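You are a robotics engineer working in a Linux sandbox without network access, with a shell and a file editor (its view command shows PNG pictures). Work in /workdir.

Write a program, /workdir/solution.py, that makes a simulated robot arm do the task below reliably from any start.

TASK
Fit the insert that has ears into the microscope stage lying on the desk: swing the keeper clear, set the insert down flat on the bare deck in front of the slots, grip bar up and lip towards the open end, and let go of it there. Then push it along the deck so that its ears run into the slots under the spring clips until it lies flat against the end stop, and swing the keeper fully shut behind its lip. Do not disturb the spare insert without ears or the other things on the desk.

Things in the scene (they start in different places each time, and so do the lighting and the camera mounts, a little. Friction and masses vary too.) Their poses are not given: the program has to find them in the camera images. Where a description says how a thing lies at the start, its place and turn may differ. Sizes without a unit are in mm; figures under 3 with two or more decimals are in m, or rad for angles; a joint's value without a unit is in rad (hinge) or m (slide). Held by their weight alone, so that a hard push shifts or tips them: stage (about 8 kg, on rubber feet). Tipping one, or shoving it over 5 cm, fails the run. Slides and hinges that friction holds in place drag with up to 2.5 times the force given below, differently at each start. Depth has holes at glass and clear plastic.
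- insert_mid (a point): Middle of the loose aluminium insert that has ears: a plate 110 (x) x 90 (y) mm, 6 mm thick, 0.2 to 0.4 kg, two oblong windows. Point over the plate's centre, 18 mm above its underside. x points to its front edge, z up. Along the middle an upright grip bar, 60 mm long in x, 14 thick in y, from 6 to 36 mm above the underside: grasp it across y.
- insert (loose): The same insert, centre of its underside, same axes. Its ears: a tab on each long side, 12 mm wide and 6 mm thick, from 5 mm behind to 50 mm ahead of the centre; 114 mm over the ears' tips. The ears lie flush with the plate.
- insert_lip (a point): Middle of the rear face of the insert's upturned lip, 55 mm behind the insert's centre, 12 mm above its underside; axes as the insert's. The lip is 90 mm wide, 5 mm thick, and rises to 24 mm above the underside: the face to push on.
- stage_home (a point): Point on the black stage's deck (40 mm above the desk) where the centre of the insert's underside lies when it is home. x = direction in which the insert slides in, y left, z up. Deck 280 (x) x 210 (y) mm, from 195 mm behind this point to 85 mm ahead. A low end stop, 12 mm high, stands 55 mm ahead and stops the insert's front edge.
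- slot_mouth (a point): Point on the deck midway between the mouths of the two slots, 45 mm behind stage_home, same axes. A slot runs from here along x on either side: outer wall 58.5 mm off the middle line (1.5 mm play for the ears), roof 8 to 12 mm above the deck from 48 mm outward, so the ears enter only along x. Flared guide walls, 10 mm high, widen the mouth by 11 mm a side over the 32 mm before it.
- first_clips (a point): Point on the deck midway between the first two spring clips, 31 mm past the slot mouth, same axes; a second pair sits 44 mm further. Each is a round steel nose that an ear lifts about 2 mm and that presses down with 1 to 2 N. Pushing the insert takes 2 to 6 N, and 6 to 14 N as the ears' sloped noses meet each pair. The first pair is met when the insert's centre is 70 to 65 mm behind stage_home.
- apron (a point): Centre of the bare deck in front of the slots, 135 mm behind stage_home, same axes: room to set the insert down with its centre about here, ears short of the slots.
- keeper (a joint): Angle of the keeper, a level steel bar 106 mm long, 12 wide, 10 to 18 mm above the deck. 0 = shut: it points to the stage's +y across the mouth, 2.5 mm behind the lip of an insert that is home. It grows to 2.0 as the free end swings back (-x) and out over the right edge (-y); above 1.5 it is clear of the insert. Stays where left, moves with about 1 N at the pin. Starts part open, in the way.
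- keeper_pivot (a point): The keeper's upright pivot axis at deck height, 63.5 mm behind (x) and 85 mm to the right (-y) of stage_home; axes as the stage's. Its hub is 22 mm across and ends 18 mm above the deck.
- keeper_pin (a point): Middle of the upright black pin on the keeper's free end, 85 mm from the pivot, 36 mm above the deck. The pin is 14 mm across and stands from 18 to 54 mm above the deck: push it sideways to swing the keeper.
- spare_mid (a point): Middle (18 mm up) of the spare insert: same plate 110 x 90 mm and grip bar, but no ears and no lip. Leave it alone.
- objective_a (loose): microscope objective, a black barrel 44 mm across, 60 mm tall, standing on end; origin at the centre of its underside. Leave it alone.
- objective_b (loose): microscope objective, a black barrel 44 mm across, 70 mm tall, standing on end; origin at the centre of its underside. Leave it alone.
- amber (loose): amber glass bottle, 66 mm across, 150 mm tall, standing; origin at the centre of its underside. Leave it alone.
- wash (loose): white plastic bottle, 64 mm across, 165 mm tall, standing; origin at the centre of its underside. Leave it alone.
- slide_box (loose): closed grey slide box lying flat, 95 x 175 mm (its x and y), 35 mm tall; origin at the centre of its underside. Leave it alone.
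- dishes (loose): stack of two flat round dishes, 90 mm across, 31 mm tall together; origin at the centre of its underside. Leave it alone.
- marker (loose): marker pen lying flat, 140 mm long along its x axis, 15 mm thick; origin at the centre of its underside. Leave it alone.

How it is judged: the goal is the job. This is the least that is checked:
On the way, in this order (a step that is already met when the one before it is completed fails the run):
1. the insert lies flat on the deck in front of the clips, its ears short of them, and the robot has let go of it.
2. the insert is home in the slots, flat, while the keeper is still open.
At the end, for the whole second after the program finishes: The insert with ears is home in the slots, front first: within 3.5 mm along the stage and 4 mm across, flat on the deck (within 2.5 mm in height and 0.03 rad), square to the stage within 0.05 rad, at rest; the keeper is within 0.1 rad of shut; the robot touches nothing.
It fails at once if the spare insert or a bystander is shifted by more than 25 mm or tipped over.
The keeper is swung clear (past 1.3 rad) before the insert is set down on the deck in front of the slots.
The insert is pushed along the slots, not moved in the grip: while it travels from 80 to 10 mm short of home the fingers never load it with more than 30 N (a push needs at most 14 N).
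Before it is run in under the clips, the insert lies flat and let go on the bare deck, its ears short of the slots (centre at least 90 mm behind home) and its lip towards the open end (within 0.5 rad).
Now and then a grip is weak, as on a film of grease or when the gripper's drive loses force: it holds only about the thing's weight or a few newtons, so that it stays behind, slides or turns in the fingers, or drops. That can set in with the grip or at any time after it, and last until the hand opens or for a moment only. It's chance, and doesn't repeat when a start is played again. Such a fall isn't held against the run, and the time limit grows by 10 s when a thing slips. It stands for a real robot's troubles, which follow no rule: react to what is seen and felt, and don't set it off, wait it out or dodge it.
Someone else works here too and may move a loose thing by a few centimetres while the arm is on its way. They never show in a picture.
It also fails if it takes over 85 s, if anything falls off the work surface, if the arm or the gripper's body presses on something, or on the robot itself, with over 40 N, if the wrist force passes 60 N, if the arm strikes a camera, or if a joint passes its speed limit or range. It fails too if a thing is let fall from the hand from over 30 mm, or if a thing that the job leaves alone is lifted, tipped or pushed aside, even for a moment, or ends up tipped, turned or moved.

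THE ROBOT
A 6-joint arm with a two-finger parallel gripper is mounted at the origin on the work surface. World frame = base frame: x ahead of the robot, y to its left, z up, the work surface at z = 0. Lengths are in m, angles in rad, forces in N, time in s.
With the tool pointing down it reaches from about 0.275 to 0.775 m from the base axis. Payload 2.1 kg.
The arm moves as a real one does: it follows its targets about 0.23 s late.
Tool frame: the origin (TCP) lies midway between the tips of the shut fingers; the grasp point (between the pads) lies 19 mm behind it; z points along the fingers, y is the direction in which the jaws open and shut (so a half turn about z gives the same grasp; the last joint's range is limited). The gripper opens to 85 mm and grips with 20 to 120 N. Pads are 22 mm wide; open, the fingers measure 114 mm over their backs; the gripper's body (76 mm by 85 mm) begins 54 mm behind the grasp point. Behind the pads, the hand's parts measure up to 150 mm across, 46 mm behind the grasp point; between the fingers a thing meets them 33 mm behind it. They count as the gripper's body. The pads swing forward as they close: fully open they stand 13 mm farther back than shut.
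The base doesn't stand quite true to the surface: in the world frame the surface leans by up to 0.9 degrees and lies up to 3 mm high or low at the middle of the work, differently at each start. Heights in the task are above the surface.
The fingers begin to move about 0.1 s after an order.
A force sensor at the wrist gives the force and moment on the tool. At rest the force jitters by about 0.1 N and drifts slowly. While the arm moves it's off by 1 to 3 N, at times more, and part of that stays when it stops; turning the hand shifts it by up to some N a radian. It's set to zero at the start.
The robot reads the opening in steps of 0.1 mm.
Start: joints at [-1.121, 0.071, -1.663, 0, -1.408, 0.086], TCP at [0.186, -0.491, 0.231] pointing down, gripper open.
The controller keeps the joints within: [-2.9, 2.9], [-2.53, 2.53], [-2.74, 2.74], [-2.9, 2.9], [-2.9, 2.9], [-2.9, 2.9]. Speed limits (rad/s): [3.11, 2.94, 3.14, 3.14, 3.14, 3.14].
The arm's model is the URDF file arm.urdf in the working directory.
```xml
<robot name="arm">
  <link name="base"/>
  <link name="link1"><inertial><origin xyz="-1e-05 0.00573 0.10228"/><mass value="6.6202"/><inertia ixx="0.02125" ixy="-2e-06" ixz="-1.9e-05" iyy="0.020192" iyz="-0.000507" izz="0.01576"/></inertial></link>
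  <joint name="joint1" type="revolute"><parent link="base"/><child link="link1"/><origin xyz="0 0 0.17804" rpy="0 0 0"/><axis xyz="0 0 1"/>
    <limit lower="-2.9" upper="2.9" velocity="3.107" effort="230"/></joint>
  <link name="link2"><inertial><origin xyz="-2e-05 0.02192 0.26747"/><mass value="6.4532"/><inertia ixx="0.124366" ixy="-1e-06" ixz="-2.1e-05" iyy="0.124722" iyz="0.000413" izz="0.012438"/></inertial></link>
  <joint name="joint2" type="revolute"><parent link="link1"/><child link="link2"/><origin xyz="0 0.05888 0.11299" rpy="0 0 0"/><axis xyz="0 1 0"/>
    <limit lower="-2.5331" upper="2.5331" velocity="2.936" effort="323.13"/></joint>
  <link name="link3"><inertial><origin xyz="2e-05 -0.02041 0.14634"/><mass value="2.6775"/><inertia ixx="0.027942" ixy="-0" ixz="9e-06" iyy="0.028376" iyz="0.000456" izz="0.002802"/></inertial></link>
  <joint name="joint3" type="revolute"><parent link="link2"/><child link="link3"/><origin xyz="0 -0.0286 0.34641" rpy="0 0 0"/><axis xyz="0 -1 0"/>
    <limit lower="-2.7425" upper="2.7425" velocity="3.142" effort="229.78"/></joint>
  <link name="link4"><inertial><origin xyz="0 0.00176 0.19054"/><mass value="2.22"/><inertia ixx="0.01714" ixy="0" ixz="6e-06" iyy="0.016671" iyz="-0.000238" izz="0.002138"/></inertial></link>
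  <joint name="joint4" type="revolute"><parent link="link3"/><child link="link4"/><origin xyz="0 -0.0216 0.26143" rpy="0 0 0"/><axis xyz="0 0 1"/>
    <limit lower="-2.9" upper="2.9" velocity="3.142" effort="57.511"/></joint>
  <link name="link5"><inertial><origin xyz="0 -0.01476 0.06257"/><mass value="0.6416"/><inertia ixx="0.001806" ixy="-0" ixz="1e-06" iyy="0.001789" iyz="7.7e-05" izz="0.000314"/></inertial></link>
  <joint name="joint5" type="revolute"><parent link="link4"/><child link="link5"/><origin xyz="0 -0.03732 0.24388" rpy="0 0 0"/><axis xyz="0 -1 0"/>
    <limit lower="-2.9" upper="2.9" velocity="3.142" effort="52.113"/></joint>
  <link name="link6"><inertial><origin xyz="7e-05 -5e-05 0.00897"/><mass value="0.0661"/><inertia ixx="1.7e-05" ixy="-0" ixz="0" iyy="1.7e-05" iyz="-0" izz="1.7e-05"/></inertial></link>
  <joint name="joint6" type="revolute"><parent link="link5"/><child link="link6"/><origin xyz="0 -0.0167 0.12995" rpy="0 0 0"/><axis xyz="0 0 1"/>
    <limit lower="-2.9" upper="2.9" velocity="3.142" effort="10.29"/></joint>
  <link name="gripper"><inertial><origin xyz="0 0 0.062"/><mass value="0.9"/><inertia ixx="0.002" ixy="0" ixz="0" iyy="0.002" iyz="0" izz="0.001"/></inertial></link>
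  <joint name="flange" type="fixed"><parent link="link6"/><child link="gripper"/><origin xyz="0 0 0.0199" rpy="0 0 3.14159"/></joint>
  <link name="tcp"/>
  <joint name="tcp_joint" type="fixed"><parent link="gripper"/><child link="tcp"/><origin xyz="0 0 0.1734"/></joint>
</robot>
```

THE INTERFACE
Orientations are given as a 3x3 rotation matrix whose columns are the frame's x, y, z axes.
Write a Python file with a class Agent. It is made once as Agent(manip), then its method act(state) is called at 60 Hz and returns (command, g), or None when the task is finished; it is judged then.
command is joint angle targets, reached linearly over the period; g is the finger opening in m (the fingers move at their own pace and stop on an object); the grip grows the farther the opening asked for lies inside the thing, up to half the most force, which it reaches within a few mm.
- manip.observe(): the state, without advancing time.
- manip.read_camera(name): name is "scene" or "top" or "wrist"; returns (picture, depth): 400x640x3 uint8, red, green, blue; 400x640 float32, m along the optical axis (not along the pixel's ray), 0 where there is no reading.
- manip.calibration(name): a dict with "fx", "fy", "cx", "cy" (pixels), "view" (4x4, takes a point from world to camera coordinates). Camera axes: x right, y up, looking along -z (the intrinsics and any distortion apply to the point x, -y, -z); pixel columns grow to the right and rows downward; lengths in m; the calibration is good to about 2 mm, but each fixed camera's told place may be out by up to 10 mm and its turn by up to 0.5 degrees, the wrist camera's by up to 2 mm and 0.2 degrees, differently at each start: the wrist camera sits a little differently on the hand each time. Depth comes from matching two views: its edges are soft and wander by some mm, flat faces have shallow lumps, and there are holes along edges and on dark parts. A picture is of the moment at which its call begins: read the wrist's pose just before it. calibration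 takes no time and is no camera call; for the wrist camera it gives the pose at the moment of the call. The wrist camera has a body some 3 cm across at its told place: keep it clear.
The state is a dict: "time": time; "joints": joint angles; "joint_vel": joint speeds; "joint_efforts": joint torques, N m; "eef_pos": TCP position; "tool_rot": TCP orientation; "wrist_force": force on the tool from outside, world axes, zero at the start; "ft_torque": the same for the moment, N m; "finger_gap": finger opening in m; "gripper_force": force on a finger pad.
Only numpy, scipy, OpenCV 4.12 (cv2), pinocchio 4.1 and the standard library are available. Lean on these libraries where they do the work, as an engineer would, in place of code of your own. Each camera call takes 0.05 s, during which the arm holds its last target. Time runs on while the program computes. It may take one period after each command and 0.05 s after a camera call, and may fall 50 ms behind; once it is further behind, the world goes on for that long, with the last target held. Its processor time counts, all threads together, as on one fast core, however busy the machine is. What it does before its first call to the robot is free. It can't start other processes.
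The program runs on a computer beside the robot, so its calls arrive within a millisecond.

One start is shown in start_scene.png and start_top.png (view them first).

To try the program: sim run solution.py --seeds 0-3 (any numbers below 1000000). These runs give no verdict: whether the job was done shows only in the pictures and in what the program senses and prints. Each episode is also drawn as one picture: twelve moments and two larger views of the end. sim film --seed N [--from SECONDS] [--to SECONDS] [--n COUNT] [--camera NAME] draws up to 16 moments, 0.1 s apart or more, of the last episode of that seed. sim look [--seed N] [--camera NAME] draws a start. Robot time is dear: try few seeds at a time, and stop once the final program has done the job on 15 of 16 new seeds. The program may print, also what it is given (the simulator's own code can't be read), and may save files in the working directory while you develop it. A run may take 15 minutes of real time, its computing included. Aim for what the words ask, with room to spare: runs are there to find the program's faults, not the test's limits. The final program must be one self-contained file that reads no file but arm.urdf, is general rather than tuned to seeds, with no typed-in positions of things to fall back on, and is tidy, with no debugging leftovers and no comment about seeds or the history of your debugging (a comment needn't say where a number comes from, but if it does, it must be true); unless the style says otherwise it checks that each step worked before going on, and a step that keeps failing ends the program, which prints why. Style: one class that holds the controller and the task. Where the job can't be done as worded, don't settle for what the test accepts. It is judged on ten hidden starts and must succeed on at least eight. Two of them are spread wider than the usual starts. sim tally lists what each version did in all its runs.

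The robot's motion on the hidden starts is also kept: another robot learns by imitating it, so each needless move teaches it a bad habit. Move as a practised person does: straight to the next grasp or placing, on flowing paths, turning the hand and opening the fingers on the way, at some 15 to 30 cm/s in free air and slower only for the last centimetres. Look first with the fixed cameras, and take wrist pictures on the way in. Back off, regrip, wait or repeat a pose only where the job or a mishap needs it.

View /workdir/start_scene.png

View /workdir/start_top.png

```bash
cd /workdir; ls -la; sim --help; sim run --help; sim look --help; sim film --help; nproc; python -V; cat arm.urdf | head -5
```

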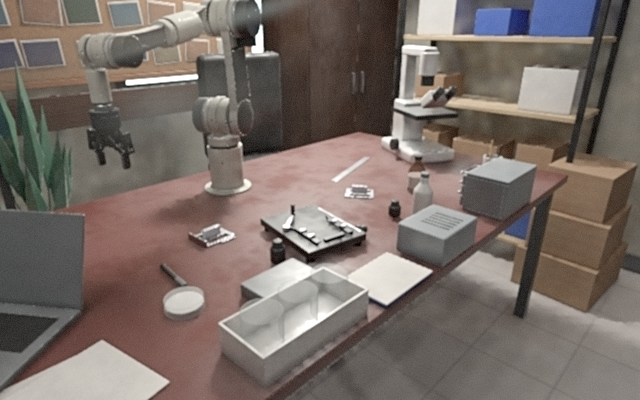

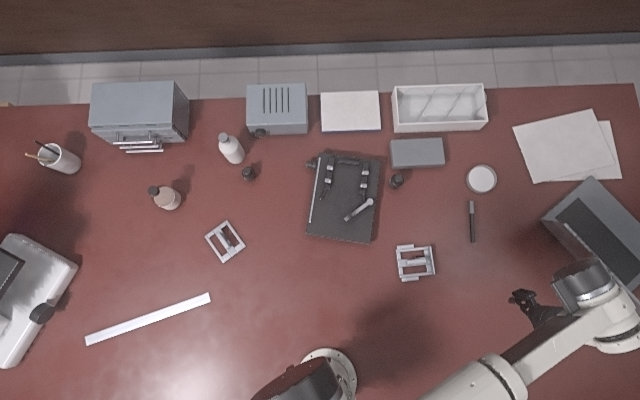

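```text
total 716
drwxr-xr-x  3 agent agent   4096 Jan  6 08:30 .
drwxr-xr-x 23 root  root    4096 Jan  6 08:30 ..
-rw-r--r--  1 agent agent   3038 Jan  1  1970 arm.urdf
drwxr-xr-x  2 agent agent   4096 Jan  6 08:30 pics
-rw-r--r--  1 agent agent 386476 Jan  1  1970 start_scene.png
-rw-r--r--  1 agent agent 324319 Jan  1  1970 start_top.png
usage: sim [-h] {run,look,film,tally} ...

positional arguments:
  {run,look,film,tally}

options:
  -h, --help            show this help message and exit
usage: sim run [-h] [--seeds SEEDS] [--film] program

positional arguments:
  program

options:
  -h, --help     show this help message and exit
  --seeds SEEDS
  --film
usage: sim look [-h] [--seed SEED] [--camera CAMERA]

options:
  -h, --help       show this help message and exit
  --seed SEED
  --camera CAMERA
usage: sim film [-h] [--seed SEED] [--from START] [--to STOP] [--n N]
                [--camera CAMERA]

options:
  -h, --help       show this help message and exit
  --seed SEED
  --from START
  --to STOP
  --n N
  --camera CAMERA
4
Python 3.13.15
<robot name="arm">
  <link name="base"/>
  <link name="link1"><inertial><origin xyz="-1e-05 0.00573 0.10228"/><mass value="6.6202"/><inertia ixx="0.02125" ixy="-2e-06" ixz="-1.9e-05" iyy="0.020192" iyz="-0.000507" izz="0.01576"/></inertial></link>
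  <joint name="joint1" type="revolute"><parent link="base"/><child link="link1"/><origin xyz="0 0 0.17804" rpy="0 0 0"/><axis xyz="0 0 1"/>
    <limit lower="-2.9" upper="2.9" velocity="3.107" effort="230"/></joint>
```

```bash
cd /workdir; mkdir -p data; cat > cap.py <<'E'
import numpy as np, pickle, os, time
class Agent:
    def __init__(s, m): s.m=m
    def act(s, st):
        d={'st':st}
        for c in ('top','scene','wrist'):
            d[c]=(s.m.read_camera(c), s.m.calibration(c))
        d['top2']=(s.m.read_camera('top'), s.m.calibration('top'))
        n=len(os.listdir('data'))
        pickle.dump(d,open(f'data/s{time.time():.3f}.pkl','wb'))
        np.set_printoptions(precision=4,suppress=True)
        print(st); 
        for c in ('top','scene','wrist'): print(c,d[c][1])
        return None
E
time sim run cap.py --seeds 0-0; ls data pics; sim tally; python -c "import matplotlib"
```

```text
seed 0: ran (1.5 s)
  peaks (forces smoothed over 0.04 s; joint_speed as a share of its limit): {'wrist_N': 0.02, 'joint_speed': 0.0}
  printed:
    {'time': 0.0, 'joints': array([-1.1215,  0.0706, -1.6637,  0.0001, -1.4077,  0.0865]), 'joint_vel': array([ 0.0007, -0.0008, -0.0017, -0.0007, -0.0011,  0.0004]), 'joint_efforts': array([ -0.0819, -27.5067,  21.4331,  -0.8381,   0.0176,   0.0176]), 'eef_pos': array([ 0.1863, -0.4906,  0.231 ]), 'tool_rot': array([[ 0.3549, -0.9349, -0.0001],
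           [-0.9349, -0.3549,  0.0005],
           [-0.0005, -0.    , -1.    ]]), 'wrist_force': array([0., 0., 0.]), 'ft_torque': array([-0.0001, -0.0009,  0.0005]), 'gripper_force': 0.0, 'finger_gap': 0.085386}
    top {'fx': 360.38252727911816, 'fy': 360.38252727911816, 'cx': 324.3976050994839, 'cy': 201.04600282192493, 'view': array([[-0.0268, -0.9996, -0.0109, -0.0279],
           [ 0.9738, -0.0286,  0.2257, -0.5404],
           [-0.226 , -0.0046,  0.9741, -1.0974],
           [ 0.    ,  0.    ,  0.    ,  1.    ]])}
    scene {'fx': 429.98423252496184, 'fy': 429.98423252496184, 'cx': 317.84172678041244, 'cy': 202.01007194824845, 'view': array([[ 0.7215,  0.6924,  0.0084, -0.3595],
           [-0.2764,  0.2769,  0.9203,  0.0784],
           [ 0.6349, -0.6663,  0.3911, -1.7656],
           [ 0.    ,  0.    ,  0.    ,  1.    ]])}
    wrist {'fx': 289.63497382935253, 'fy': 289.63497382935253, 'cx': 319.8076114156885, 'cy': 199.29737336419237, 'view': array([[-0.935 , -0.3546,  0.0002,  0.0082],
           [ 0.337 , -0.8888, -0.3105, -0.4579],
           [ 0.1103, -0.2903,  0.9506, -0.5422],
           [ 0.    ,  0.    ,  0.    ,  1.    ]])}
1 run
data:
s1799224282.743.pkl

pics:
version 1, cap.py: 1 runs, on seeds 0; peak wrist force 0 N, highest fall 0 mm, largest shift of a thing to be left alone 0 mm
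The program as it stands hasn't run.

real	0m4.913s
user	0m0.031s
sys	0m0.008s
Traceback (most recent call last):
  File "<string>", line 1, in <module>
    import matplotlib
ModuleNotFoundError: No module named 'matplotlib'
```

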